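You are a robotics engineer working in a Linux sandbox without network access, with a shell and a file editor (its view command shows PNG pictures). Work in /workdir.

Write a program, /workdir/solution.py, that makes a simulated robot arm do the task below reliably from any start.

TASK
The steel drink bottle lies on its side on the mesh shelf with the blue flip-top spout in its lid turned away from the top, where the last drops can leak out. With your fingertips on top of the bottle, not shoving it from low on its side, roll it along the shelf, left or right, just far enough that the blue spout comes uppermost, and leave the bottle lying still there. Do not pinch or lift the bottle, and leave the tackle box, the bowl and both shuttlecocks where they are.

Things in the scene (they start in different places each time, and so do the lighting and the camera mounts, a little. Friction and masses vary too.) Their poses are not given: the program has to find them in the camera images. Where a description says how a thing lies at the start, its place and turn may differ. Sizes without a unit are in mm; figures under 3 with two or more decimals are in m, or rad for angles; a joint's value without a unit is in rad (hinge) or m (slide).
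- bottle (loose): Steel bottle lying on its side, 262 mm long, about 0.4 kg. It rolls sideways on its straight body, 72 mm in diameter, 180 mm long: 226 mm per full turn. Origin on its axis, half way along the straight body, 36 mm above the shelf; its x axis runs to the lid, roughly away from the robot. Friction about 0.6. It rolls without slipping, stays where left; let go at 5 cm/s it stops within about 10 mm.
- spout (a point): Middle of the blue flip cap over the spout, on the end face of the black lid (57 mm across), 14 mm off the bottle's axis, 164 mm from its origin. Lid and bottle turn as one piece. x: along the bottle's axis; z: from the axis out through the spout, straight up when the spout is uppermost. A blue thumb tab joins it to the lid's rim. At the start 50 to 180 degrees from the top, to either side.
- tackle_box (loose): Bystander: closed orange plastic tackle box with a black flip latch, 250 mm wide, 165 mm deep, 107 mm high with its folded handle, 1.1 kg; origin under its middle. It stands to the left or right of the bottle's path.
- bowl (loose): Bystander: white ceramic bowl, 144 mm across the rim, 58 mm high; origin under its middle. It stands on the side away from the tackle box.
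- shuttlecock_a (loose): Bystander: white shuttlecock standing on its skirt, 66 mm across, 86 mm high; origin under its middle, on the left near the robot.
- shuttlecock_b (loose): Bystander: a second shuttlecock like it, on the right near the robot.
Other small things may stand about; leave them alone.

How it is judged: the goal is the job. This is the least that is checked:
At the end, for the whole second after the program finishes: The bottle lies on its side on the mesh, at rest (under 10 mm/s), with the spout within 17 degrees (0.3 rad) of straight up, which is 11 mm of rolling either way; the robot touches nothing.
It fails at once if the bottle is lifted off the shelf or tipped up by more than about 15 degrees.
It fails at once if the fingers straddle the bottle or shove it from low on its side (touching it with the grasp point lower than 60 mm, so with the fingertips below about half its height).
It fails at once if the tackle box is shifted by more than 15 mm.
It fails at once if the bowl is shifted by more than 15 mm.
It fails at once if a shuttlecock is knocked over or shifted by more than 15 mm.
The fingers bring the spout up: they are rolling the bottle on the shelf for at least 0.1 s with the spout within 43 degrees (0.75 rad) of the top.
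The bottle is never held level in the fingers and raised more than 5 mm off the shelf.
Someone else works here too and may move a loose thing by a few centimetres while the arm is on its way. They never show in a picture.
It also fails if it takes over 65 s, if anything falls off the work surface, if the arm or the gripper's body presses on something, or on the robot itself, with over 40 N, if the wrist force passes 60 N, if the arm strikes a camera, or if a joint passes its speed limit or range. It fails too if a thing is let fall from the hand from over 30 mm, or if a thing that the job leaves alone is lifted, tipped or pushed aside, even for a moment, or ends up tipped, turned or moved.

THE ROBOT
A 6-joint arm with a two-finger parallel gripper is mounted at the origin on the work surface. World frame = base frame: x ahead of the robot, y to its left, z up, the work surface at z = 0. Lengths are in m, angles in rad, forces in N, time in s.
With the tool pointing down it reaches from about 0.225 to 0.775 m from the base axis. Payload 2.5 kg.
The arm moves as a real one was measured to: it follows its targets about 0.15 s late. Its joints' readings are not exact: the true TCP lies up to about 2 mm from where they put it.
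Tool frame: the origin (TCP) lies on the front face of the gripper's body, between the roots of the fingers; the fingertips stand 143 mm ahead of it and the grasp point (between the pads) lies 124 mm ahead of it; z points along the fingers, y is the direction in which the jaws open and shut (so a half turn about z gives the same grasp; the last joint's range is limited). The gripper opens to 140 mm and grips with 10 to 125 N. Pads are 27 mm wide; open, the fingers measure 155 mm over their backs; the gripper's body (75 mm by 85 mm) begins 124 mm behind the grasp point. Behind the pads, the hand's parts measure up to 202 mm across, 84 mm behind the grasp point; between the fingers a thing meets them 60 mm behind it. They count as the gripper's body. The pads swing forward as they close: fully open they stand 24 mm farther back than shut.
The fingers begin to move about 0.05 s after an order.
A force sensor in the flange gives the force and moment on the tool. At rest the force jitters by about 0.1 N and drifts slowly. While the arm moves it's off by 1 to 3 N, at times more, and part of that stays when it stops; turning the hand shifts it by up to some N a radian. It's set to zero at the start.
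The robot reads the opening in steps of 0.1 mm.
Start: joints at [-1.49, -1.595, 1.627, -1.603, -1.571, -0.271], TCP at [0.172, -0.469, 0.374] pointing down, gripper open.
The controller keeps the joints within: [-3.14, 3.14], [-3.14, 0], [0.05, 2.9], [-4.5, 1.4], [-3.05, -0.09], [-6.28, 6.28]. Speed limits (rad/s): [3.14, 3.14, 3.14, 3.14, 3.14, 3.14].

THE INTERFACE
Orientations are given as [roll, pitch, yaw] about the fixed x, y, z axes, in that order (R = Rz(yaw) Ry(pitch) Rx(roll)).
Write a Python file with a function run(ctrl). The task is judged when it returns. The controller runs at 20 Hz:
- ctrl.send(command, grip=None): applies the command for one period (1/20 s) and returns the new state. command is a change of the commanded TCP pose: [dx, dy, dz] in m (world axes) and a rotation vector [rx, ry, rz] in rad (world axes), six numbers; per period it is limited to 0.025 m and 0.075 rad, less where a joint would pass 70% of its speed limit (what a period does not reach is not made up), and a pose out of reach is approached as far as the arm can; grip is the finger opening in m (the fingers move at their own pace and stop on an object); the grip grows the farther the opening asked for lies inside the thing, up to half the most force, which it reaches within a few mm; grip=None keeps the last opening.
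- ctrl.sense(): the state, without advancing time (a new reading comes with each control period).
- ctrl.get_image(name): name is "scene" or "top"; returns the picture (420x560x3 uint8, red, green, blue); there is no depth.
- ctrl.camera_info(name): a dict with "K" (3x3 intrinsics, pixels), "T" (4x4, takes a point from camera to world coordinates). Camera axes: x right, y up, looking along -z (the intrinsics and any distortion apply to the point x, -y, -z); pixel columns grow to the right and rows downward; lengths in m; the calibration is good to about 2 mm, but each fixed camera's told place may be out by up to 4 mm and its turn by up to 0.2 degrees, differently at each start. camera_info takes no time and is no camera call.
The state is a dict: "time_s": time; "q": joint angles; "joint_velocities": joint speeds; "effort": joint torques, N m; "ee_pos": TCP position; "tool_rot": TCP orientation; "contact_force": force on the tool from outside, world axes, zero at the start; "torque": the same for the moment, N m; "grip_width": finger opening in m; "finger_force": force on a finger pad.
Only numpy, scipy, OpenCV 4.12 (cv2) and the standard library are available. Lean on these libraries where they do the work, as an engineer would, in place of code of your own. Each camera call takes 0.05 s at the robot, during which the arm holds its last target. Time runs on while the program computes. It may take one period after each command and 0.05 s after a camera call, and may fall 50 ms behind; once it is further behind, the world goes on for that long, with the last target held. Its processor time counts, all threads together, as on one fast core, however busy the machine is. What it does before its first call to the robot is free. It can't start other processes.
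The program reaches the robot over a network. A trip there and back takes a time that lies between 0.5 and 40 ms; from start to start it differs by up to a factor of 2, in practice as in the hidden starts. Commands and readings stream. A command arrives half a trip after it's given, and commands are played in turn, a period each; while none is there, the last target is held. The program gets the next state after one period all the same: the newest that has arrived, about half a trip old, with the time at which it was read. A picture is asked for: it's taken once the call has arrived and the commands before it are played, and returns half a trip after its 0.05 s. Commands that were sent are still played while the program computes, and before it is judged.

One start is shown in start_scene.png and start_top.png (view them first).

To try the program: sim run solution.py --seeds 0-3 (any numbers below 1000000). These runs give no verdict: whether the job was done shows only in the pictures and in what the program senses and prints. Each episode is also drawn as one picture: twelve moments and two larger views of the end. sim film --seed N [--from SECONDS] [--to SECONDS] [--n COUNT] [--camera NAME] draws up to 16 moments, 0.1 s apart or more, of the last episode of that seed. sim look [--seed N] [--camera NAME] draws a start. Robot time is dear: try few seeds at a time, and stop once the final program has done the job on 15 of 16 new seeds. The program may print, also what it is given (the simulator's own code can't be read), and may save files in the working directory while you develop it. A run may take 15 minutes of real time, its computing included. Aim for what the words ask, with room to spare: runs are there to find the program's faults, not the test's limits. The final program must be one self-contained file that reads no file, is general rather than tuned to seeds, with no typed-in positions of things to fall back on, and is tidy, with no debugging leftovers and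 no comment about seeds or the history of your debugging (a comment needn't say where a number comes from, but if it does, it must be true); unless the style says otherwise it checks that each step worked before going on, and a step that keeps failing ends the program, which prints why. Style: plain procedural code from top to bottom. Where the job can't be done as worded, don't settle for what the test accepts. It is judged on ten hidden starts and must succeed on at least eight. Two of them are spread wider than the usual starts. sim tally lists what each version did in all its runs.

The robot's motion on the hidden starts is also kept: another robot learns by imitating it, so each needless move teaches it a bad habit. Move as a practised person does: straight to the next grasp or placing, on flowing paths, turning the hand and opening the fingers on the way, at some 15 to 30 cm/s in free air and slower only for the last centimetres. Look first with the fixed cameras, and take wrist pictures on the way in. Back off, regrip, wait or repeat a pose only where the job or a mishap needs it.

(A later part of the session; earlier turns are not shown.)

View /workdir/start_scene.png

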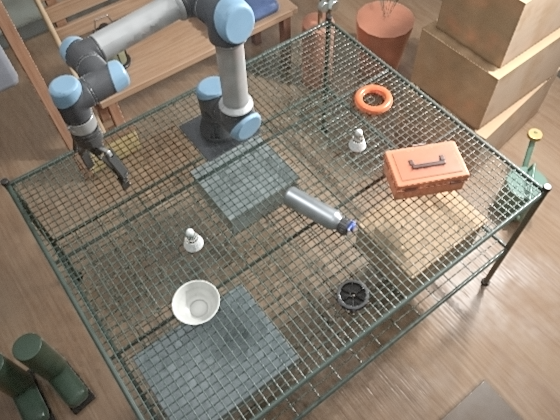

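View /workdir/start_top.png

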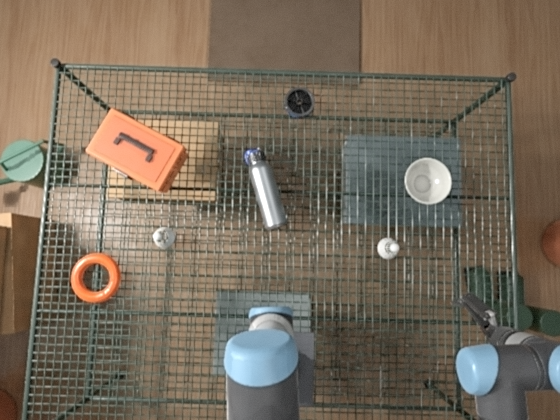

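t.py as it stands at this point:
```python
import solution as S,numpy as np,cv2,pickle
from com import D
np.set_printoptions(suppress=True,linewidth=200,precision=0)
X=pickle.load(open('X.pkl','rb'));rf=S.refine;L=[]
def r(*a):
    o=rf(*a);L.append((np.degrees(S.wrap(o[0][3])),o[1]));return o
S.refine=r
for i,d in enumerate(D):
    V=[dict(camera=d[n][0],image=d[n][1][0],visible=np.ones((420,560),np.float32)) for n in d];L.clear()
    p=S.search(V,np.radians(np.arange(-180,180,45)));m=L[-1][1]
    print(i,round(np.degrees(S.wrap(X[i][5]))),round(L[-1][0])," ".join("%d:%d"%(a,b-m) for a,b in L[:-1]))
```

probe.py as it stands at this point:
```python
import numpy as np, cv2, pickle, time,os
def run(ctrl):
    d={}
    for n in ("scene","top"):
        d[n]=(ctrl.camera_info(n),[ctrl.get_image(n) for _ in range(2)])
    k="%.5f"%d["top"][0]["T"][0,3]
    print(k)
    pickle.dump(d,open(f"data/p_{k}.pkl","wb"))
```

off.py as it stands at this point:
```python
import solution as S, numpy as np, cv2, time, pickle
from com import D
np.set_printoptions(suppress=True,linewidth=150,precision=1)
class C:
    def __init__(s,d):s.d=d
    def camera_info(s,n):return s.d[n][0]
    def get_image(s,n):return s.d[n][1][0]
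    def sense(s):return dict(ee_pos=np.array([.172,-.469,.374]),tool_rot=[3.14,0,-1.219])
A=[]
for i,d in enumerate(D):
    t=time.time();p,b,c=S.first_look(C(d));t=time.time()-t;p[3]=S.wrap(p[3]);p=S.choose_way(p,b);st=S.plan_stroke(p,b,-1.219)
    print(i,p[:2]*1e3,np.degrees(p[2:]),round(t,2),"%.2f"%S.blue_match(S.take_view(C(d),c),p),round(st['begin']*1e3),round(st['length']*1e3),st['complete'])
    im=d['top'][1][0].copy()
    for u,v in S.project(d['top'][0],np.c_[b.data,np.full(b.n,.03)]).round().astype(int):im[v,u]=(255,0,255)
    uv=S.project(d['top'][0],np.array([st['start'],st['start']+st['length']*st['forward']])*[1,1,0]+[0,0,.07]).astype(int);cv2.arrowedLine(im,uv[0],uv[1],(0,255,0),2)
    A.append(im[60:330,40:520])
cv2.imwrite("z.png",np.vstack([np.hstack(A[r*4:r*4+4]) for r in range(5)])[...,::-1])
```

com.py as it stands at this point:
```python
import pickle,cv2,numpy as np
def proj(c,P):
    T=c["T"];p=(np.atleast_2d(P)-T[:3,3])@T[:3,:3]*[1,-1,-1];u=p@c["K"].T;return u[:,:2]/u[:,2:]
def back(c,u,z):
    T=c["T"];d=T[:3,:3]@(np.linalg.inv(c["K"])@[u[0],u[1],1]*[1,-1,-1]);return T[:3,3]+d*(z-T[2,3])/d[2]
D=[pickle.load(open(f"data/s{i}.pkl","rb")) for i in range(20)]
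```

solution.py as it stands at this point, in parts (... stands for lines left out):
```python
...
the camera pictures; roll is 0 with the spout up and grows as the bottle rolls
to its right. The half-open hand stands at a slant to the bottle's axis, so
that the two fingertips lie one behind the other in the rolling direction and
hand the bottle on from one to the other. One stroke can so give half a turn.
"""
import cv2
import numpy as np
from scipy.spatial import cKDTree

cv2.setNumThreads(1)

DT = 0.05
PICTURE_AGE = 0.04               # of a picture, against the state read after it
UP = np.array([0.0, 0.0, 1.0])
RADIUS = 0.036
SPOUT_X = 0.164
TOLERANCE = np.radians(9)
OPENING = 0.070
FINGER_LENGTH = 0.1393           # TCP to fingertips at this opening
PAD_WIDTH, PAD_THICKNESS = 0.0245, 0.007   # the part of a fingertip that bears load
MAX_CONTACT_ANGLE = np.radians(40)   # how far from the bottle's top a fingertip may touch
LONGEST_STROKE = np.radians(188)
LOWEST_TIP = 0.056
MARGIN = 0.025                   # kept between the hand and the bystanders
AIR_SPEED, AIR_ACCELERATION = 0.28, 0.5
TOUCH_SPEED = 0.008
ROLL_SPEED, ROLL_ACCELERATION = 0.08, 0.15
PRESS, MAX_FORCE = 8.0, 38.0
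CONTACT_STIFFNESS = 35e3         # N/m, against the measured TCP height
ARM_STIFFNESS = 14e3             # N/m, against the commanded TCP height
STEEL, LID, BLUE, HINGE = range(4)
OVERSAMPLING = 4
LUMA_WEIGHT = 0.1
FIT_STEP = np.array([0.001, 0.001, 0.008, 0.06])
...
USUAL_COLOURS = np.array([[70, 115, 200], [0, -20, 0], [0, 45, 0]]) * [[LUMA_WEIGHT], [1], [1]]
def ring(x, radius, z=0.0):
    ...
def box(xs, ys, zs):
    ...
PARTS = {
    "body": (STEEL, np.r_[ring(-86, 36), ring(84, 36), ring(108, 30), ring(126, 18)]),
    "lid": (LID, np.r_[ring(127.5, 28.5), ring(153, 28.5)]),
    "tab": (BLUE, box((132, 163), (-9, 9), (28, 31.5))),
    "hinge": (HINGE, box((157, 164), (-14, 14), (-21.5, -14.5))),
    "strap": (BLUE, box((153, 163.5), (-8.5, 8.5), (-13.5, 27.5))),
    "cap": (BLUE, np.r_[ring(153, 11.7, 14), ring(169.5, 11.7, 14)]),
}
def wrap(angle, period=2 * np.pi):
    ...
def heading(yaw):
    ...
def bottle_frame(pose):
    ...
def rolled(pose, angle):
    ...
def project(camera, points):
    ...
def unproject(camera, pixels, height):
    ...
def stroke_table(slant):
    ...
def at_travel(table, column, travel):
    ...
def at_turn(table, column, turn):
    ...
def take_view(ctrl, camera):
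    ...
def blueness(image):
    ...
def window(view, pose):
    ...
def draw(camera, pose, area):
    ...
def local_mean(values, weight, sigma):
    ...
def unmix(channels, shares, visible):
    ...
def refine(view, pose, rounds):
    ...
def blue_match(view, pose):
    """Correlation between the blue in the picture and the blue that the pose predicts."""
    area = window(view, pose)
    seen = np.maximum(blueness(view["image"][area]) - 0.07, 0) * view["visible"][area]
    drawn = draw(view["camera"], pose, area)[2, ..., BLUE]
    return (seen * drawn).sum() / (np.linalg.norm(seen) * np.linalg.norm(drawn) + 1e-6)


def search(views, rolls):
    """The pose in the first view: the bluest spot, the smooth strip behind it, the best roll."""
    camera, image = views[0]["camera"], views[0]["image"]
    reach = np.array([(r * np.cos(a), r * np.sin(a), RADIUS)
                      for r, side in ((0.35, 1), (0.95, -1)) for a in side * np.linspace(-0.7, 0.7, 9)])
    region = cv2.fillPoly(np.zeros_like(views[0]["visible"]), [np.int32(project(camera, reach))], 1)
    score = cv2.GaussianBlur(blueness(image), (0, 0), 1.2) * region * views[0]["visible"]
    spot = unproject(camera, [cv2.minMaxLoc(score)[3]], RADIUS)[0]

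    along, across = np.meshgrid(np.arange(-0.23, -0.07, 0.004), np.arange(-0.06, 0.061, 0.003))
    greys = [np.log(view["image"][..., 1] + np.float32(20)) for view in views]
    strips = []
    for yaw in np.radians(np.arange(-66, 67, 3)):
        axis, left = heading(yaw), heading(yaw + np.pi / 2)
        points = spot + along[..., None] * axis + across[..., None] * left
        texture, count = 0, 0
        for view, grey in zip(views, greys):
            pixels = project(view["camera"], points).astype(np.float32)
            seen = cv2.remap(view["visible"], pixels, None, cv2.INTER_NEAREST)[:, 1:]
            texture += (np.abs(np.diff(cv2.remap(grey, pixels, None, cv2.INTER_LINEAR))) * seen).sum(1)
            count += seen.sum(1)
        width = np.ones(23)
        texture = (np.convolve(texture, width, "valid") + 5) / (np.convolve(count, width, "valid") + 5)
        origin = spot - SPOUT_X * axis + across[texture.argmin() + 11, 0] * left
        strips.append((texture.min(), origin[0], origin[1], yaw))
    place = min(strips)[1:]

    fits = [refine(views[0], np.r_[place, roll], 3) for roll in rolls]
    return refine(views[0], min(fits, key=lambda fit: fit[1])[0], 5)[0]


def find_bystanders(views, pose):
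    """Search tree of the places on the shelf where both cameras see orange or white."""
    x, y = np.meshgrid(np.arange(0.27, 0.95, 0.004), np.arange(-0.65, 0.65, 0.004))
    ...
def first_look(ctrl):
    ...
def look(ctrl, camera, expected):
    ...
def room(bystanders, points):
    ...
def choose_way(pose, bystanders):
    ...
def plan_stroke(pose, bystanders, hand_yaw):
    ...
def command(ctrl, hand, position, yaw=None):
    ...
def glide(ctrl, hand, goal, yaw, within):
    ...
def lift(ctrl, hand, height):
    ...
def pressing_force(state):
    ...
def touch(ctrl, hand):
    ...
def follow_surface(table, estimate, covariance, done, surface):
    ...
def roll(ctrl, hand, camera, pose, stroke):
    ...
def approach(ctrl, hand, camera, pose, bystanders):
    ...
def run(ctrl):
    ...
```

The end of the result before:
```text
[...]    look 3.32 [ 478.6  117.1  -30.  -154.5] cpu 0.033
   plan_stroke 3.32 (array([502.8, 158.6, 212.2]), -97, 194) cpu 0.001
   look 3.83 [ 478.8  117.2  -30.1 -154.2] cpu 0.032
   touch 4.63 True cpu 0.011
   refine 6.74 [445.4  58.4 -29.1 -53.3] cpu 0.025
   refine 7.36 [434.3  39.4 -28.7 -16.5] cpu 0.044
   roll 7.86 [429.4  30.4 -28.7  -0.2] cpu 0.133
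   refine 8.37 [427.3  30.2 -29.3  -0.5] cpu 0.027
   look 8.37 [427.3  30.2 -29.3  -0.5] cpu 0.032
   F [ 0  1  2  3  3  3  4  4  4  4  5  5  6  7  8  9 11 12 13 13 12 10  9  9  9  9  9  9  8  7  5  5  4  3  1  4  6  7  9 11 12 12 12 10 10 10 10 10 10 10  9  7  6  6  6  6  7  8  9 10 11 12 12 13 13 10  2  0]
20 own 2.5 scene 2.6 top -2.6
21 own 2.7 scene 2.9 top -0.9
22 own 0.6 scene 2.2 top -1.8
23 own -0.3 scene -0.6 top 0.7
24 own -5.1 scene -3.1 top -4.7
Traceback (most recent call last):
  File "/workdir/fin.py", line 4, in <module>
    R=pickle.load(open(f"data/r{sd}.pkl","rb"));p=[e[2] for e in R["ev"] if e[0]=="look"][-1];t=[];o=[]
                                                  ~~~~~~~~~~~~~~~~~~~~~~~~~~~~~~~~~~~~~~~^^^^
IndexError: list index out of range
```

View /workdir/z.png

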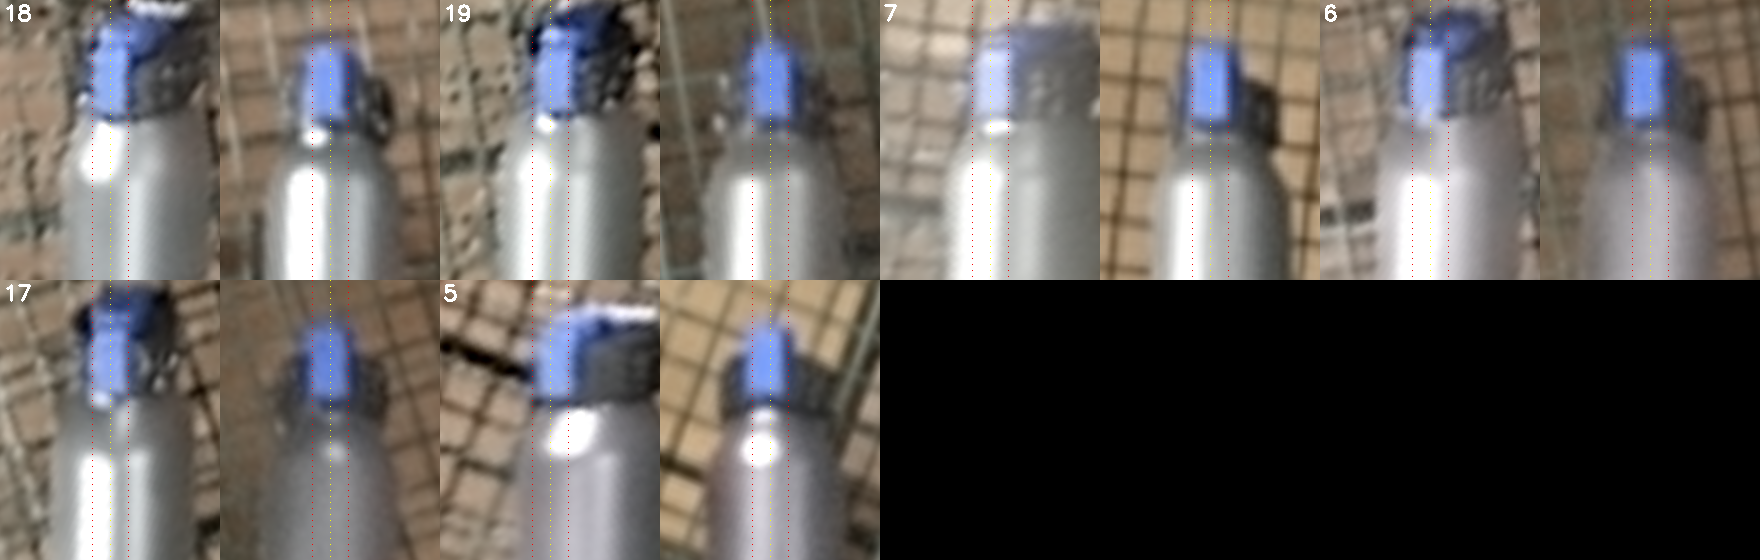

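```bash
cd /workdir; cat > t.py <<'E'
import solution as S,numpy as np,cv2,pickle
np.set_printoptions(suppress=True,precision=3)
R=pickle.load(open('data/r25.pkl','rb'))
for e in R['ev'][:13]:print(e[0],e[2])
v=R['views'][0];b=cv2.GaussianBlur(S.blueness(v['image']),(0,0),1.2)
im=np.hstack([v['image'],np.dstack([np.clip(b*1000,0,255).astype(np.uint8)]*3),R['views'][1]['image']])
cv2.imwrite('z.png',np.vstack([im,cv2.resize(np.hstack([im[150:290,240:420],im[150:290,800:980],im[130:270,1300:1500]]),None,fx=3,fy=3)])[...,::-1])
E
python3 t.py
```

View /workdir/z.png

```text
refine (array([ 0.46 , -0.178, -0.042, -3.457]), np.float32(2237.2935))
refine (array([ 0.46 , -0.177, -0.066, -2.669]), np.float32(2548.3958))
refine (array([ 0.443, -0.176, -0.046, -1.948]), np.float32(2216.6355))
refine (array([ 0.45 , -0.177, -0.029, -0.304]), np.float32(2595.3984))
refine (array([ 0.457, -0.177, -0.048, -0.082]), np.float32(2719.0132))
refine (array([ 0.458, -0.177, -0.033,  0.967]), np.float32(2406.5833))
refine (array([ 0.457, -0.178, -0.019,  1.415]), np.float32(2309.0588))
refine (array([ 0.455, -0.177, -0.038,  2.442]), np.float32(2268.8184))
refine (array([ 0.437, -0.177, -0.038, -2.373]), np.float32(2057.6235))
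search [ 0.437 -0.177 -0.038 -2.373]
refine (array([ 0.439, -0.179, -0.009, -3.037]), np.float32(1121.4255))
blue_match 0.08232014
refine (array([ 0.46 , -0.178, -0.039, -3.477]), np.float32(2241.4946))
```

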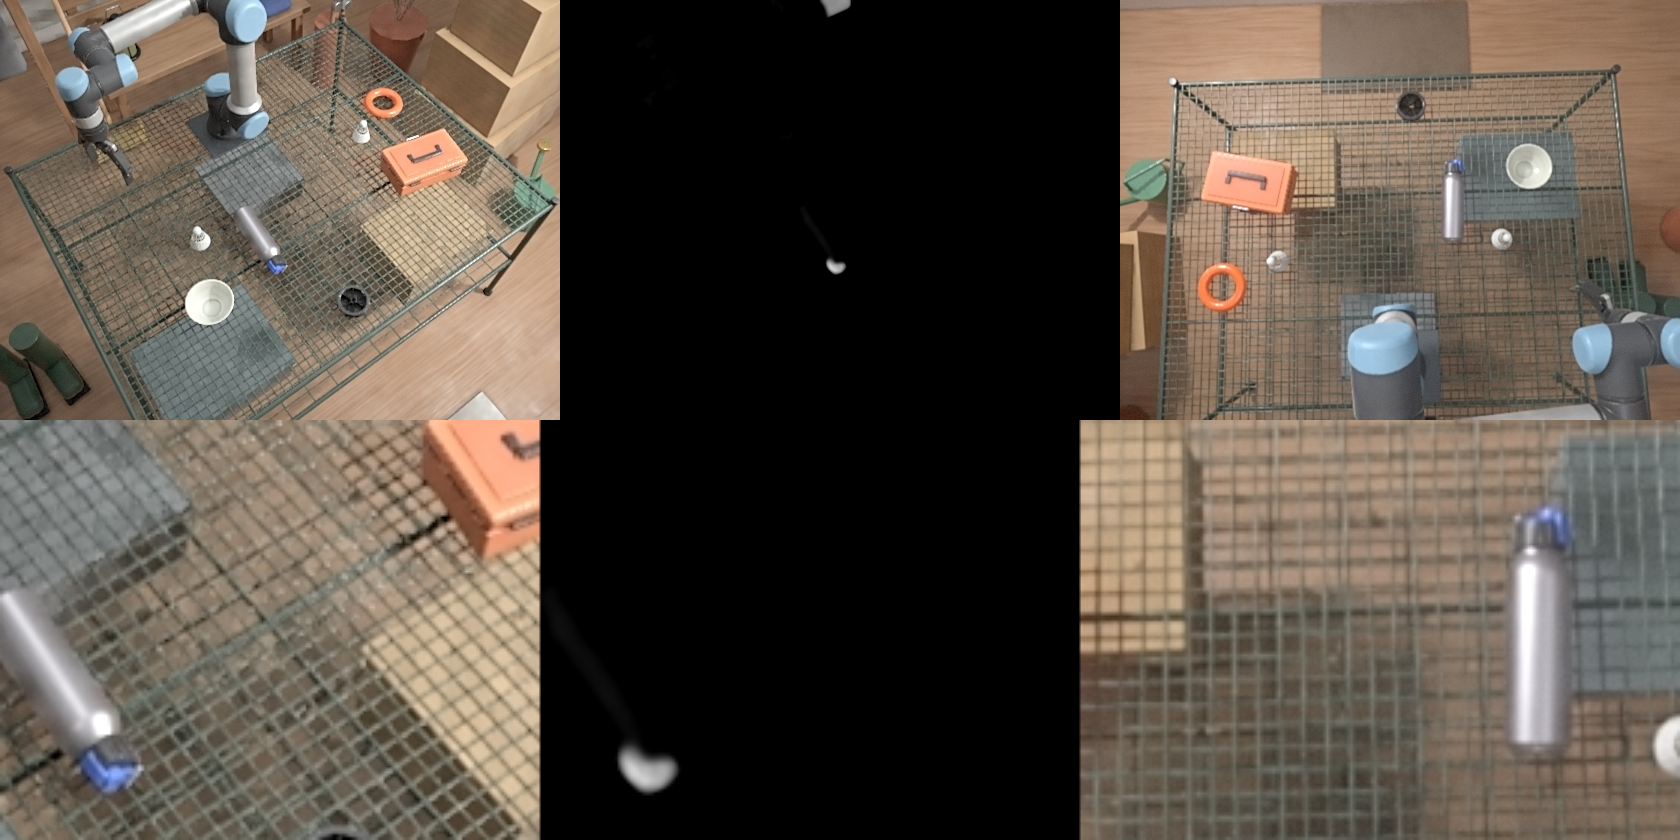

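```bash
cd /workdir; export OMP_NUM_THREADS=1; python3 - <<'E'
s=open('solution.py').read()
def rep(a,b,n=1):
    global s
    assert s.count(a)==n,a
    s=s.replace(a,b)
a=s.index("def search(");b=s.index("    along, across")
s=s[:a]+'''def centroid(weights):
    return np.array(ndimage.center_of_mass(weights + 1e-9)[::-1])


def find_blue(view):
    """Middle of the bluest patch ahead of the robot, taken at the height of the bottle's axis."""
    reach = np.array([(r * np.cos(a), r * np.sin(a), RADIUS)
                      for r, side in ((0.35, 1), (0.95, -1)) for a in side * np.linspace(-0.7, 0.7, 9)])
    region = cv2.fillPoly(np.zeros_like(view["visible"]), [np.int32(project(view["camera"], reach))], 1)
    score = cv2.GaussianBlur(blueness(view["image"]), (0, 0), 1.2) * region * view["visible"]
    _, peak, _, place = cv2.minMaxLoc(score)
    near = cv2.circle(np.zeros_like(score), place, 16, 1, -1)
    return unproject(view["camera"], [centroid(near * (score > 0.6 * peak))], RADIUS)[0]


def search(views, rolls):
    """The pose in the first view: the blue patch, the smooth strip behind it, the best roll."""
    spot = find_blue(views[0])
'''+s[b:]
rep('''    fits = [refine(views[0], np.r_[place, roll], 3) for roll in rolls]
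''','''    camera, axis, fits = views[0]["camera"], heading(place[2]), []
    for roll_angle in rolls:
        pose = np.r_[place, roll_angle]
        rows, columns = area = window(views[0], pose)
        drawn = centroid(draw(camera, pose, area)[0, ..., BLUE]) + [columns.start, rows.start]
        pose[:2] += (spot - unproject(camera, [drawn], RADIUS)[0]) @ axis * axis[:2]
        fits.append(refine(views[0], pose, 3))
''')
rep("from scipy.spatial","from scipy import ndimage\nfrom scipy.spatial")
open('solution.py','w').write(s)
E
sim run probe.py --seeds 25-84 | grep -E "^seed [0-9]+:|^    0" | paste - - | awk '{print $2,$NF}' | tr -d : | while read s k; do mv data/p_$k.pkl data/s$s.pkl; done
cat > off.py <<'E'
import solution as S, numpy as np, cv2, time, pickle
np.set_printoptions(suppress=True,linewidth=150,precision=1)
class C:
    def __init__(s,d):s.d=d
    def camera_info(s,n):return s.d[n][0]
    def get_image(s,n):return s.d[n][1][0]
    def sense(s):return dict(ee_pos=np.array([.172,-.469,.374]),tool_rot=[3.14,0,-1.219])
A=[];rf=S.refine;L=[]
def r(*a):
    o=rf(*a);L.append(o);return o
S.refine=r
for i in [*range(20),*range(25,85)]:
    d=pickle.load(open(f"data/s{i}.pkl","rb"))
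    try:
        p,b,c=S.first_look(C(d));p[3]=S.wrap(p[3]);p=S.choose_way(p,b);st=S.plan_stroke(p,b,-1.219)
    except RuntimeError as e:print(i,e);continue
    df=L[-1][0]-L[-2][0]
    print(i,p[:2]*1e3,np.degrees(p[2:]),"top-scene",df[:2]*1e3,np.degrees(df[2:]),"%.2f"%S.blue_match(S.take_view(C(d),c),p),round(st['begin']*1e3),round(st['length']*1e3),"" if st['last'] else "MULTI")
    if st['last'] and abs(st['begin']+st['length']/2)<.002:continue
    im=d['top'][1][0].copy()
    for u,v in S.project(d['top'][0],np.c_[b.data,np.full(b.n,.03)]).round().astype(int)[::3]:im[v,u]=(255,0,255)
    uv=S.project(d['top'][0],np.array([st['start'],st['start']+st['length']*st['forward']])*[1,1,0]+[0,0,.07]).astype(int);cv2.arrowedLine(im,uv[0],uv[1],(0,255,0),1)
    im=im[90:300,60:500].copy();cv2.putText(im,str(i),(3,20),0,.7,(255,255,255),2);A.append(im)
while len(A)%4:A.append(A[0]*0)
cv2.imwrite("z.png",np.vstack([np.hstack(A[r:r+4]) for r in range(0,len(A),4)])[...,::-1])
E
python3 off.py
```

View /workdir/z.png

```text
0 [439.1   6.4] [  -9.4 -101.7] top-scene [11.6 -2.9] [-0.5 -6.8] 0.91 -64 128 
1 [528.8  55.6] [ -5.6 138.6] top-scene [-2.8  5.2] [-1.1  5.6] 0.94 -87 174 
2 [502.6  17.7] [ -26.  -158.1] top-scene [ 8.3 -6.7] [ 0.5 -1. ] 0.88 -99 197 
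3 [485.4  20.7] [-11.3  72.2] top-scene [ 3.3 -0.9] [ 0.2 13.7] 0.89 -45 91 
4 [480.6   3.9] [  -7.3 -148.9] top-scene [ 6.2 -3.4] [-0.7 -7.5] 0.83 -93 186 
5 [477.3 137.8] [20.5 63.2] top-scene [ 3.2 -0.2] [ 1.1 -6. ] 0.91 -40 79 
6 [507.   -6.7] [ -8.7 -45.1] top-scene [-2.  -0.5] [0.6 4.4] 0.92 -28 57 
7 [518.7 168.8] [  7.  127.2] top-scene [ 3.1 -3.9] [1. 4.] 0.85 -88 160 
8 [485.7  66.7] [ 13.6 -95.9] top-scene [-3.   2.8] [ 0.4 -6.5] 0.89 -60 121 
9 [449.4 -70.2] [   9.9 -122.2] top-scene [ 6.8 -1.5] [-0.7 -8. ] 0.85 -77 153 
10 [502.9 -28. ] [ -17.6 -172.7] top-scene [-2.4 -7.4] [0.6 1.2] 0.83 -107 215 
11 [426.3  55.8] [10.  91.2] top-scene [ 2.8 -0.2] [0.3 6.9] 0.93 -57 115 
12 [433.6   0.2] [ -7.9 145.5] top-scene [-5.   4.4] [-0.9 -0.7] 0.94 -91 182 
13 [480.2  74.3] [ 5.  71.6] top-scene [3.1 1.2] [ 0.3 -0.6] 0.96 -45 90 
14 [456.9  67.6] [   7.5 -143.8] top-scene [ 1.5 -1.5] [-0.2 -4.2] 0.85 -90 180 
15 [479.3 116.4] [ -29.4 -155.8] top-scene [-0.6 -3.2] [  0.8 -11.4] 0.87 -97 195 
16 [418.   27.2] [   6.  -144.2] top-scene [-3.8 -3. ] [ -1.  -13.3] 0.90 -90 181 
17 [ 521.2 -126.9] [-19.  105.2] top-scene [-6.1  2.9] [-0.6 18.4] 0.92 -66 132 
18 [483.7  53.6] [ -6.5 -58.4] top-scene [-5.3 -0.9] [0.5 8.8] 0.94 -37 73 
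19 [503.4 195.2] [ -10.1 -237.7] top-scene [ 8.4 -1.2] [ 0.8 14.3] 0.88 -75 149 MULTI
25 [ 469.6 -179.7] [-1.2 51.1] top-scene [-3.2 -1.1] [ 1.8 -2.5] 0.93 -32 64 
26 [456.3 -57.1] [   1.6 -102.1] top-scene [-2.2 -4.8] [0.2 9.7] 0.92 -64 128 
27 [447.8  33.3] [ 26.7 -83.1] top-scene [ 1.2 -4.3] [ 0.2 18.2] 0.87 -52 104 
28 [493.9 173.3] [18.5 63.5] top-scene [-0.6 -0.6] [ 0.2 -4.5] 0.89 -40 80 
29 [516.4  35.8] [-17.6  80.9] top-scene [-5.   1.9] [0.1 9.2] 0.90 -51 102 
30 [456.6 -83.7] [  -9.4 -104.8] top-scene [-3.7 -1.5] [ 1.4 -8.5] 0.90 -66 132 
31 [ 507.3 -188.7] [-13.3 211.2] top-scene [11.4 -3.1] [-1.2 13.9] 0.90 -66 133 MULTI
32 [417.9 -68.2] [ -33.3 -131. ] top-scene [4.2 5.9] [ 0.4 -6.9] 0.89 -82 164 
33 [449.7 -33.1] [ -26.2 -157.1] top-scene [ 1.8 -1. ] [-0.7 -9.3] 0.78 -98 196 
34 [523.2  45.6] [   7.5 -177.8] top-scene [ 2.7 -3.5] [ 2.8 13.7] 0.68 -110 221 
35 [ 415.2 -100.6] [-6.7 79.4] top-scene [0.1 1.8] [0.6 1.9] 0.92 -50 100 
36 [475.4 -25.9] [ -20.4 -133.2] top-scene [-0.6 -7. ] [ 0.9 -2.8] 0.87 -84 167 
37 [497.7 -87.1] [ 11.2 137.9] top-scene [ 0.5 -1. ] [0.1 2. ] 0.88 -86 173 
38 [528.6  -6.9] [  3.7 -61.8] top-scene [4.  2.3] [3.  5.7] 0.89 -39 78 
39 [494.2  36.4] [  -9.2 -167.2] top-scene [-2.5 -3.9] [-0.5  2. ] 0.87 -104 208 
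40 [497.9 -13.2] [ -14.2 -131.3] top-scene [ -6.  -10.3] [ 0.6 -6.3] 0.90 -82 165 
41 [468.4 151.4] [  6.8 -85.2] top-scene [-1.8 -0.9] [0.1 5.1] 0.88 -54 107 
42 [ 534.1 -106.3] [-18.9  83.1] top-scene [ 0.  -3.9] [1.2 6.6] 0.94 -52 104 
43 [436.  -19.5] [   1.  -155.4] top-scene [-2.4 -3. ] [-1.  -2.4] 0.87 -97 194 
44 [433.7  53.5] [36.6 90.1] top-scene [-2.3 -3.9] [ 0.6 14.4] 0.89 -57 113 
45 [497.  -62.2] [ -16.  -177.2] top-scene [10.7 -4.7] [-0.8  1.8] 0.88 -110 220 
46 [548.8 -31.7] [-10.2 -63.8] top-scene [ 0.5 -5.6] [1.8 9.1] 0.85 -40 80 
47 [522.4 128.9] [ 20.  -54.6] top-scene [7.1 6.5] [0.7 6.8] 0.81 -34 69 
48 [477.8 129.9] [  -1.2 -131.1] top-scene [ 5.1 -3.8] [  1.1 -10.1] 0.72 -82 164 
49 [447.1 -84.4] [  -3.8 -139.5] top-scene [ 5.3 -4.9] [ 0.4 -3.4] 0.85 -87 175 
50 [528.   15.5] [ 25.4 115.1] top-scene [-1.1 -7.7] [0.8 6.3] 0.88 -72 145 
51 [ 450.4 -108.3] [ -18.8 -107. ] top-scene [8.4 7.6] [ 0.6 -0.2] 0.91 -67 134 
52 [475.  132.5] [ -12.6 -165.5] top-scene [-2.9 -6.9] [-0.6  0.3] 0.83 -103 206 
53 [494.7 117.7] [47.  75.1] top-scene [  0.  -10.1] [ -0.3 -10.1] 0.92 -47 94 
54 [539.1 -57.9] [-25.8  70.6] top-scene [ 1.6 -2.4] [ 0.5 -1.2] 0.91 -44 89 
55 [461.1  19.6] [   1.1 -175.1] top-scene [-1.8  0.9] [0.9 2.2] 0.90 -109 218 
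56 [466.7 -27.3] [  14.2 -166.5] top-scene [ 0.7 -5.8] [-0.3 -6.5] 0.82 -104 207 
57 [474.3  71.8] [ 21.5 161.3] top-scene [4.1 2. ] [ 0.7 -0.8] 0.85 -101 201 
58 [500.  -25.5] [-25.3 -85.8] top-scene [ 4.2 -0.3] [-0.2  7.2] 0.94 -54 108 
59 [422.5  80. ] [ 22.2 112.2] top-scene [11.3 -1. ] [-1.2 14.7] 0.90 -70 141 
60 [ 435.8 -156.8] [ -4.8 -75.4] top-scene [ 4.2 -0.2] [-1.2 -7.2] 0.93 -47 95 
61 [515.8 114.5] [ -9.5 164.4] top-scene [ 0.9 -5.4] [-0.1 11.2] 0.89 -103 205 
62 [557.   46.2] [ -22.8 -126.4] top-scene [-6.4 -0.2] [  0.8 -18.2] 0.87 -79 159 
63 [508.7  12.5] [ 12.2 105.2] top-scene [-7.9 -6.5] [-1.  19.7] 0.92 -66 132 
64 [490.7 109.7] [-15.5 -80.4] top-scene [7.2 3.5] [1.4 4.9] 0.88 -50 101 
65 [525.6 -65.8] [-39.8 -55.7] top-scene [ 5.6 -3.1] [0.2 6.9] 0.93 -35 70 
66 [550.7 -19. ] [-24.4 175.9] top-scene [2.1 3.8] [ 0.7 -1. ] 0.85 -109 219 
67 [ 527.5 -125.6] [   5.9 -145.5] top-scene [3.  8.6] [  0.8 -16.2] 0.76 -91 182 
68 [454.9  -9.7] [-20.9 -52.2] top-scene [ 4.4 -1.1] [0.8 5.6] 0.86 -33 66 
69 [516.5 -44.2] [  5.5 177.8] top-scene [ 6.3 -5.8] [-0.2 -6.7] 0.93 -110 221 
70 [532.9  93.9] [  11.9 -115.1] top-scene [ 0.3 -3. ] [ 0.2 -8.4] 0.74 -72 144 
71 [470.   48.3] [ 34.1 125.2] top-scene [-1.8 -4.2] [ 1.5 -2.3] 0.88 -79 157 
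72 [541.8  10.1] [  -6.9 -128.1] top-scene [ 6.8 -1.8] [ 0.5 -1.8] 0.93 -80 161 
73 [493.6  55.8] [  5.8 110.4] top-scene [ 5.9 -1.6] [0.  4.9] 0.91 -69 139 
74 the bottle was not found in the pictures
75 [484.8 -67.3] [ -4.8 -70.2] top-scene [ 0.9 -0.6] [ 0.4 16. ] 0.85 -44 88 
76 [455.4 149.6] [ 4.1 68.6] top-scene [-0.1 -2. ] [ 0.  -2.7] 0.95 -43 86 
77 [444.2   2.5] [-31.4 131.5] top-scene [1.4 3.5] [0.5 3.3] 0.90 -82 165 
78 [541.3  90.7] [ 13.6 155.6] top-scene [12.7  4. ] [0.1 8.6] 0.90 -97 194 
79 [429.3 -83.8] [-0.3 71. ] top-scene [-6.8  0.6] [0.7 5. ] 0.92 -45 89 
80 [542.3 -68.5] [  -9.3 -159.4] top-scene [5.7 2.8] [-0.4  1. ] 0.85 -100 199 
81 [ 463.1 -103.7] [-10.  169.4] top-scene [-4.4  2.5] [1.  1.5] 0.89 -105 211 
82 [442.7  10.7] [ 15.6 166.3] top-scene [-0.  -0.5] [1.7 2.8] 0.89 -104 207 
83 [465.7 -39.8] [ -0.8 146.5] top-scene [10.9  2. ] [-0.8 12.2] 0.91 -92 183 
84 [468.4  51. ] [  4.5 139.4] top-scene [7.1 5.8] [ -1.4 -13.5] 0.92 -87 175
```

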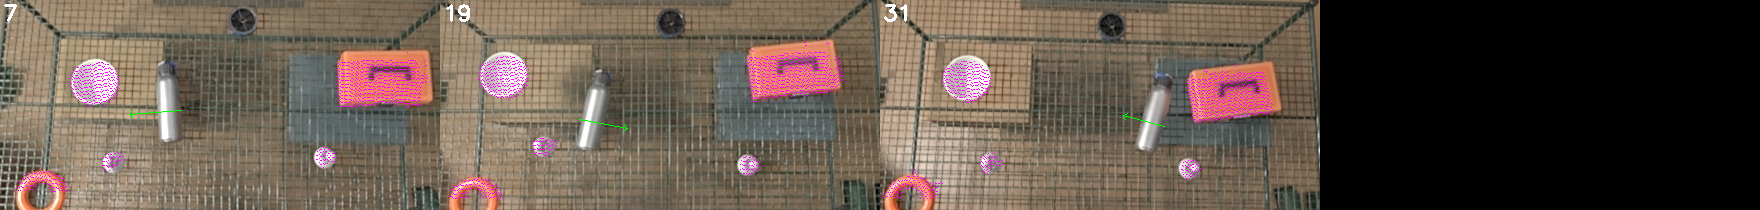

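```bash
cd /workdir; export OMP_NUM_THREADS=1; cat > t.py <<'E'
import solution as S,numpy as np,cv2,pickle
np.set_printoptions(suppress=True,precision=3,linewidth=200)
rf=S.refine;L=[]
def r(*a):
    o=rf(*a);L.append((np.degrees(S.wrap(o[0][3])),o[1]));return o
S.refine=r;A=[]
for i in (74,34,48,67,70,33):
    d=pickle.load(open(f"data/s{i}.pkl","rb"));L.clear()
    V=[dict(camera=d[n][0],image=d[n][1][0],visible=np.ones((420,560),np.float32)) for n in d]
    p=S.search(V,np.radians(np.arange(-180,180,45)));m=L[-1][1];print(i,p,S.blue_match(V[0],p)," ".join("%d:%d"%(a,b-m) for a,b in L[:-1]))
    q=rf(V[1],p,6)[0];print("  ",q);t=[]
    for v,pp in zip(V,(p,q)):
        u,w=S.project(v['camera'],S.bottle_frame(pp)[1]+.11*S.heading(pp[2])).astype(int);ar=(slice(w-30,w+30),slice(u-30,u+30))
        m=S.draw(v['camera'],pp,ar)[0];s=m@np.array([[170,170,170],[40,40,40],[70,100,230],[255,255,255]])+(1-m.sum(2))[...,None]*[130,105,80]
        t+=[v['image'][ar],np.clip(s,0,255).astype(np.uint8),np.dstack([np.clip(S.blueness(v['image'][ar])*1000,0,255).astype(np.uint8)]*3)]
    A.append(cv2.resize(np.hstack(t),None,fx=5,fy=5,interpolation=cv2.INTER_CUBIC))
cv2.imwrite('z.png',np.vstack(A)[...,::-1])
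E
python3 t.py
```

View /workdir/z.png

```text
74 [ 0.468  0.09   0.661 -2.704] 0.0 -158:66 -141:69 -130:115 -55:204 14:123 43:148 51:180 130:179
   [ 0.465  0.088  0.651 -2.999]
34 [ 0.521  0.048  0.106 -3.102] 0.7077254 -177:-22 -170:32 -109:91 -16:95 0:150 44:110 129:88 156:15
   [ 0.524  0.044  0.152 -3.063]
48 [ 0.475  0.132 -0.031 -2.288] 0.73684454 -154:117 -130:-3 -117:24 -47:163 3:218 54:249 55:155 158:265
   [ 0.48   0.129 -0.011 -2.47 ]
67 [ 0.526 -0.131  0.096 -2.54 ] 0.77738273 -154:98 -142:-10 -118:172 -69:355 -9:359 16:243 61:268 145:314
   [ 0.529 -0.122  0.109 -2.895]
70 [ 0.533  0.096  0.206 -2.008] 0.7399808 -177:317 -117:8 -108:52 -65:183 2:214 52:348 63:342 162:266
   [ 0.533  0.093  0.209 -2.153]
33 [ 0.449 -0.032 -0.451 -2.742] 0.7747267 -158:-8 -154:0 -113:104 -34:180 0:170 39:194 65:206 146:200
   [ 0.45  -0.033 -0.462 -2.904]
```

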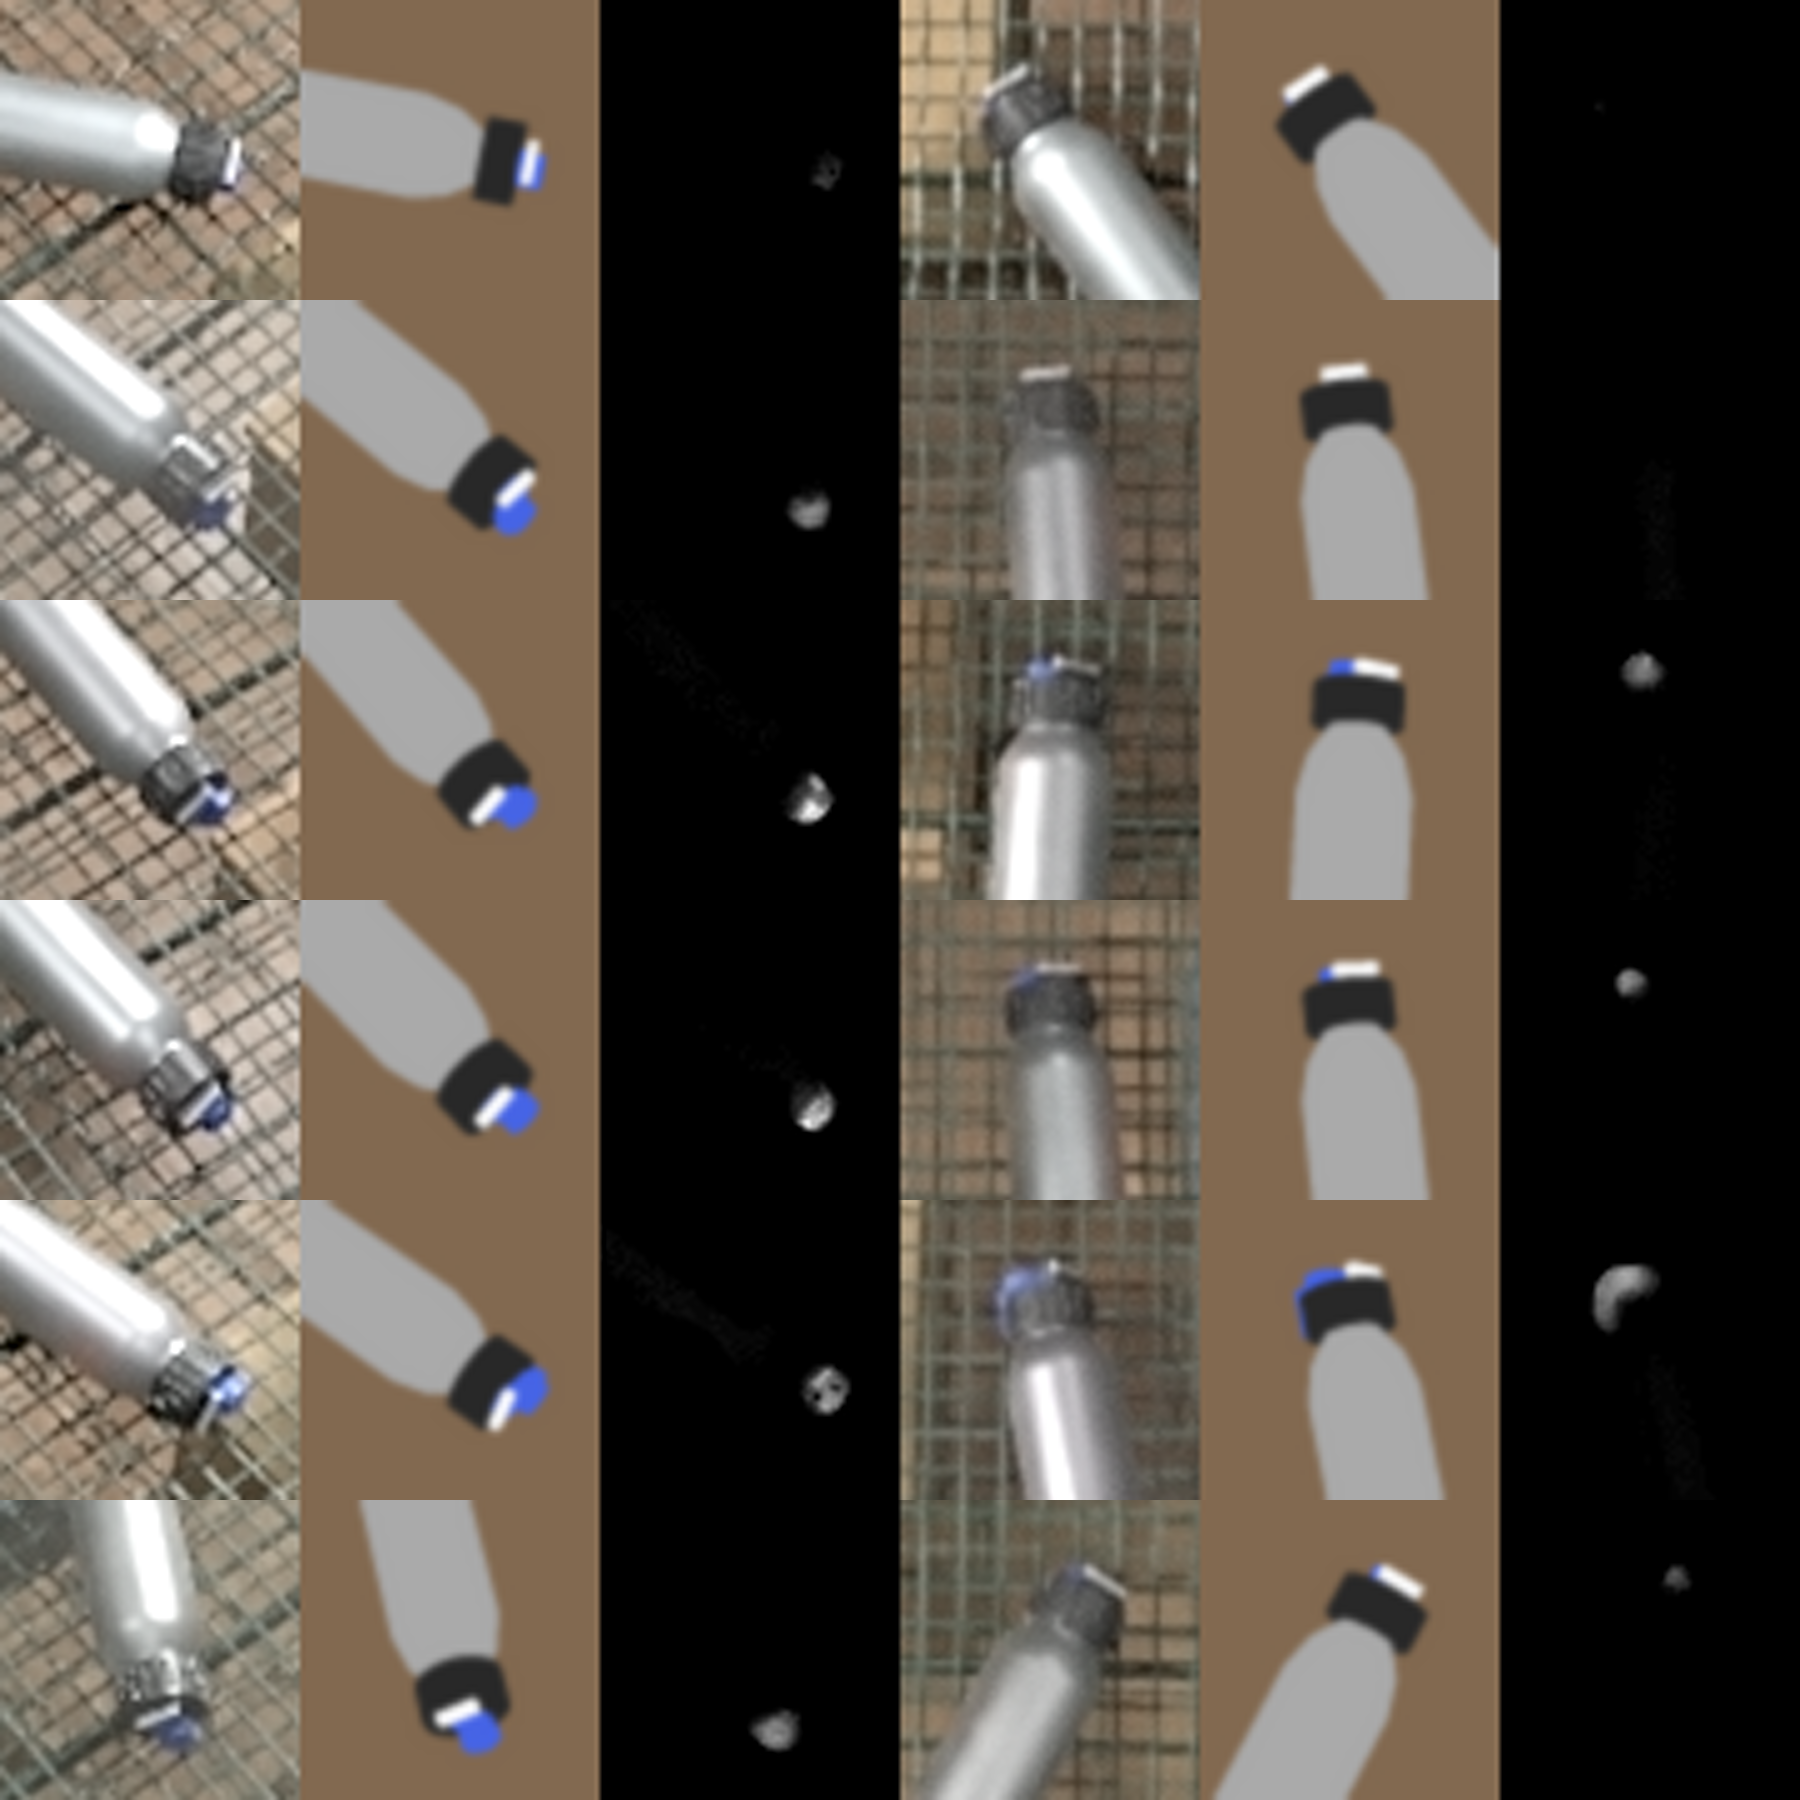

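```bash
cd /workdir; export OMP_NUM_THREADS=1; cat > ref.py <<'E'
import solution as S,numpy as np,pickle,glob
T=[]
for f in sorted(glob.glob('data/s*.pkl')):
    d=pickle.load(open(f,'rb'));V=[dict(camera=d[n][0],image=d[n][1][0],visible=np.ones((420,560),np.float32)) for n in d]
    T.append((f,V,S.search(V,np.radians(np.arange(-180,180,45)))))
H=[]
for f in sorted(glob.glob('data/r*.pkl')):
    R=pickle.load(open(f,'rb'))
    for e in R['ev']:
        if e[0]=='look':
            v=R['views'][e[4]-1];v['visible']=v['visible'].astype(np.float32);H.append((f,v,e[2]))
pickle.dump((T,H),open('ref.pkl','wb'));print(len(T),len(H))
E
python3 ref.py
cat > co.py <<'E'
import solution as S,numpy as np,pickle,cv2,time
from solution import *
np.set_printoptions(suppress=True,precision=1,linewidth=200)
CELL=.004
def kernel():
    y,x=np.mgrid[-16:17,-40:41]*CELL;x=x+.035
    half=np.interp(x,[-.092,-.088,.09,.125,.158,.162],[0,.037,.037,.027,.027,0])
    inside=(np.abs(y)<half).astype(np.float32)
    around=cv2.dilate(inside,np.ones((11,13)))-inside
    return inside,around
INS,ARO=kernel()
def outline(views,centre,reach,yaws,a=.08,b=.5,c=.10):
    F=[]
    for v in views:
        r,g,bl=cv2.split(v['image'].astype(np.float32))
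        F.append(cv2.merge([np.log(g+20),np.clip(1.5-(r-bl)/(g+40)/c,0,1),v['visible']]))
    n=int(reach/CELL);best=[]
    across,along=np.mgrid[-n-16:n+17,-n-40:n+41]*CELL
    for yaw in yaws:
        pts=np.r_[centre,RADIUS]+(along[...,None]+.035)*heading(yaw)+across[...,None]*heading(yaw+np.pi/2);sc=0
        for v,f in zip(views,F):
            gr,ne,vis=cv2.split(cv2.remap(f,project(v['camera'],pts).astype(np.float32),None,cv2.INTER_LINEAR))
            sm=np.exp(-np.abs(np.diff(gr,axis=1,prepend=gr[:,:1]))/a)
            st=ne*(b*sm+1-b)*vis
            m=lambda im,k:cv2.matchTemplate(im,k,cv2.TM_CCORR)
            sc=sc+m(st,INS)/(m(vis,INS)+50)-m(st,ARO)/(m(vis,ARO)+50)
        _,pk,_,(i,j)=cv2.minMaxLoc(sc)
        best.append((pk/len(views),*(np.r_[centre,0]+(i-n)*CELL*heading(yaw)+(j-n)*CELL*heading(yaw+np.pi/2))[:2],yaw))
    b=max(best);return np.array(b[1:]),b[0]
if __name__=="__main__":
  T,H=pickle.load(open('ref.pkl','rb'))
  def err(p,q):d=np.r_[p[:2]-q[:2],0];return [d@heading(q[2])*1e3,d@heading(q[2]+np.pi/2)*1e3,np.degrees(p[2]-q[2])]
  for kw in [dict(b=.5),dict(b=1),dict(b=.8,a=.15)]:
    t=time.time();E=np.array([(*err(o[0],p),o[1]*100) for f,V,p in T for o in [outline(V,[.5,0],.3,np.radians(np.arange(-60,61,5)),**kw)]]);t=(time.time()-t)/len(T)
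    print(kw,round(t,3),E.mean(0),E.std(0),E.min(0),E.max(0))
    t=time.time();E=np.array([(*err(o[0],p),o[1]*100) for f,v,p in H for o in [outline([v],p[:2]+[.02,.021],.07,p[2]+np.radians(np.arange(-15,16,5)),**kw)]]);t=(time.time()-t)/len(H)
    print('  hand',round(t,3),E.mean(0),E.std(0),E.min(0),E.max(0))
E
python3 co.py
```

```text
80 47
{'b': 0.5} 0.21 [ 8.6  3.  -0.8 58. ] [5.8 2.3 1.9 5.6] [-7.8 -2.3 -5.2 47.7] [20.9  9.   4.2 68.5]
  hand 0.022 [13.1  2.5 -0.5 60.1] [8.5 2.1 1.5 6.5] [-8.4 -2.9 -5.  42.1] [28.9  7.4  0.  72.1]
{'b': 1} 0.215 [ 3.2  2.8 -0.8 55.5] [5.5 2.3 1.6 4.6] [-7.8 -3.7 -4.2 46.5] [19.3  9.1  2.8 63.8]
  hand 0.019 [-6.2  2.  -0.1 56.1] [12.   2.4  1.3  4.9] [-52.5  -2.9  -5.   43.5] [12.4  9.5  5.  68. ]
{'b': 0.8, 'a': 0.15} 0.205 [ 7.4  3.1 -0.8 58.3] [6.1 2.3 1.9 5.5] [-7.8 -2.3 -5.2 48. ] [20.9  9.   4.2 68.5]
  hand 0.019 [ 6.6  2.5 -0.2 60.1] [11.4  1.8  1.4  6.3] [-20.1  -1.1  -5.   42.6] [20.3  6.6  5.  73. ]
```

```bash
cd /workdir; export OMP_NUM_THREADS=1; cat > co.py <<'E'
import solution as S,numpy as np,pickle,cv2,time
from solution import *
np.set_printoptions(suppress=True,precision=1,linewidth=200)
CELL=.004
def kernel(wl,wb):
    y,x=np.mgrid[-15:16,-30:48]*CELL
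    def patch(a,b,h):
        m=((x>a)&(x<b)&(np.abs(y)<h)).astype(np.float32);return m
    inside=np.maximum(patch(-.088,.105,.037),patch(0,.155,.027))
    around=patch(-1,1,1)-inside
    n=lambda m:m/m.sum()
    return cv2.merge([n(inside)-n(around),wl*(n(patch(.085,.118,.018))-n(patch(.126,.150,.022))),wb*n(patch(.138,.172,.026))])
def outline(views,centre,reach,yaws,a=.08,b=1,c=.10,wl=.2,wb=1):
    K=kernel(wl,wb);F=[]
    for v in views:
        r,g,bl=cv2.split(v['image'].astype(np.float32))
        F.append(cv2.merge([np.log(g+20),np.clip(1.5-(r-bl)/(g+40)/c,0,1),np.clip(blueness(v['image'])-.04,0,.15),v['visible']]))
    n=int(reach/CELL);best=[];size=(2*n+78,2*n+31);cor=np.float32([[0,0],[size[0],0],size,[0,size[1]]])
    for yaw in yaws:
        ax=CELL*np.array([heading(yaw),heading(yaw+np.pi/2)]);pts=np.r_[centre,RADIUS]+(cor-[n+30,n+15])@ax;sc=0
        for v,f in zip(views,F):
            Hm=cv2.getPerspectiveTransform(project(v['camera'],pts).astype(np.float32),cor)
            gr,ne,bl,vis=cv2.split(cv2.warpPerspective(f,Hm,size))
            sm=np.exp(-np.abs(np.diff(gr,axis=1,prepend=gr[:,:1]))/a)
            sc=sc+cv2.merge([(ne*(b*sm+1-b)-.3)*vis,np.clip(gr-4.9,-.5,.4)*vis,bl*vis])
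        _,pk,_,ij=cv2.minMaxLoc(cv2.matchTemplate(sc,K,cv2.TM_CCORR))
        best.append((pk/len(views),*(centre+(np.subtract(ij,n)@ax)[:2]),yaw))
    b=max(best);return np.array(b[1:]),b[0]
if __name__=="__main__":
  T,H=pickle.load(open('ref.pkl','rb'))
  def err(p,q):d=np.r_[p[:2]-q[:2],0];return [d@heading(q[2])*1e3,d@heading(q[2]+np.pi/2)*1e3,np.degrees(p[2]-q[2])]
  for kw in [dict(wl=.1,wb=1),dict(wl=.2,wb=2),dict(wl=.3,wb=1),dict(wl=.15,wb=3),dict(wl=.2,wb=2,b=.7)]:
    t=time.time();E=np.array([(*err(o[0],p),o[1]*100) for f,V,p in T for o in [outline(V,[.5,0],.3,np.radians(np.arange(-60,61,4)),**kw)]]);t=(time.time()-t)/len(T)
    print(kw,round(t,3),E.mean(0),E.std(0),E.min(0),E.max(0))
    t=time.time();E=np.array([(*err(o[0],p),o[1]*100) for f,v,p in H for o in [outline([v],p[:2]+[.02,.021],.07,p[2]+np.radians(np.arange(-16,17,4)),**kw)]]);t=(time.time()-t)/len(H)
    print('  hand',round(t,3),E.mean(0),E.std(0),E.min(0),E.max(0))
E
python3 co.py
```

```text
{'wl': 0.1, 'wb': 1} 0.219 [ 2.6  3.  -1.3 67.7] [3.6 2.4 1.5 5.3] [-4.4 -3.6 -5.2 56.2] [12.9  9.1  1.8 79.2]
  hand 0.022 [ 3.   2.5 -1.  55.7] [ 5.4  2.7  1.7 10.2] [-6.6 -2.9 -4.  31.1] [17.   8.4  0.  79.3]
{'wl': 0.2, 'wb': 2} 0.217 [ 2.5  2.9 -1.4 76.2] [3.3 2.6 1.7 6.4] [-4.4 -3.6 -5.2 60.5] [ 9.3  9.1  2.1 89.9]
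  hand 0.022 [ 1.6  2.7 -1.4 65.8] [ 3.7  2.7  2.1 10.5] [-6.6 -2.9 -8.  36.6] [ 8.1  8.7  0.  89.5]
{'wl': 0.3, 'wb': 1} 0.216 [ 1.3  3.3 -1.6 76.4] [3.3 2.4 1.5 5.6] [-4.4 -3.6 -5.2 62.8] [ 9.3  9.1  1.8 87.7]
  hand 0.021 [ 1.1  2.8 -1.5 63.7] [ 6.5  2.8  1.9 10.6] [-6.6 -2.9 -4.  37.3] [21.   9.   0.  86.7]
{'wl': 0.15, 'wb': 3} 0.225 [ 3.7  2.9 -1.4 78.5] [2.9 2.7 2.  8. ] [-3.5 -3.5 -5.2 60.4] [ 9.2  9.   3.  94.8]
  hand 0.022 [ 2.6  2.6 -1.4 70.5] [ 4.4  2.5  2.1 10.9] [-6.6 -2.9 -8.  38.2] [12.2  8.4  0.  94.5]
{'wl': 0.2, 'wb': 2, 'b': 0.7} 0.219 [ 3.2  2.9 -1.4 77.3] [3.5 2.7 1.8 6.9] [-4.4 -3.6 -5.2 61.8] [12.9  9.1  2.4 92. ]
  hand 0.023 [ 4.3  3.4 -1.5 67.5] [ 5.7  3.3  2.3 10.9] [-6.3 -2.9 -8.  36. ] [16.2 12.7  0.  92.2]
```

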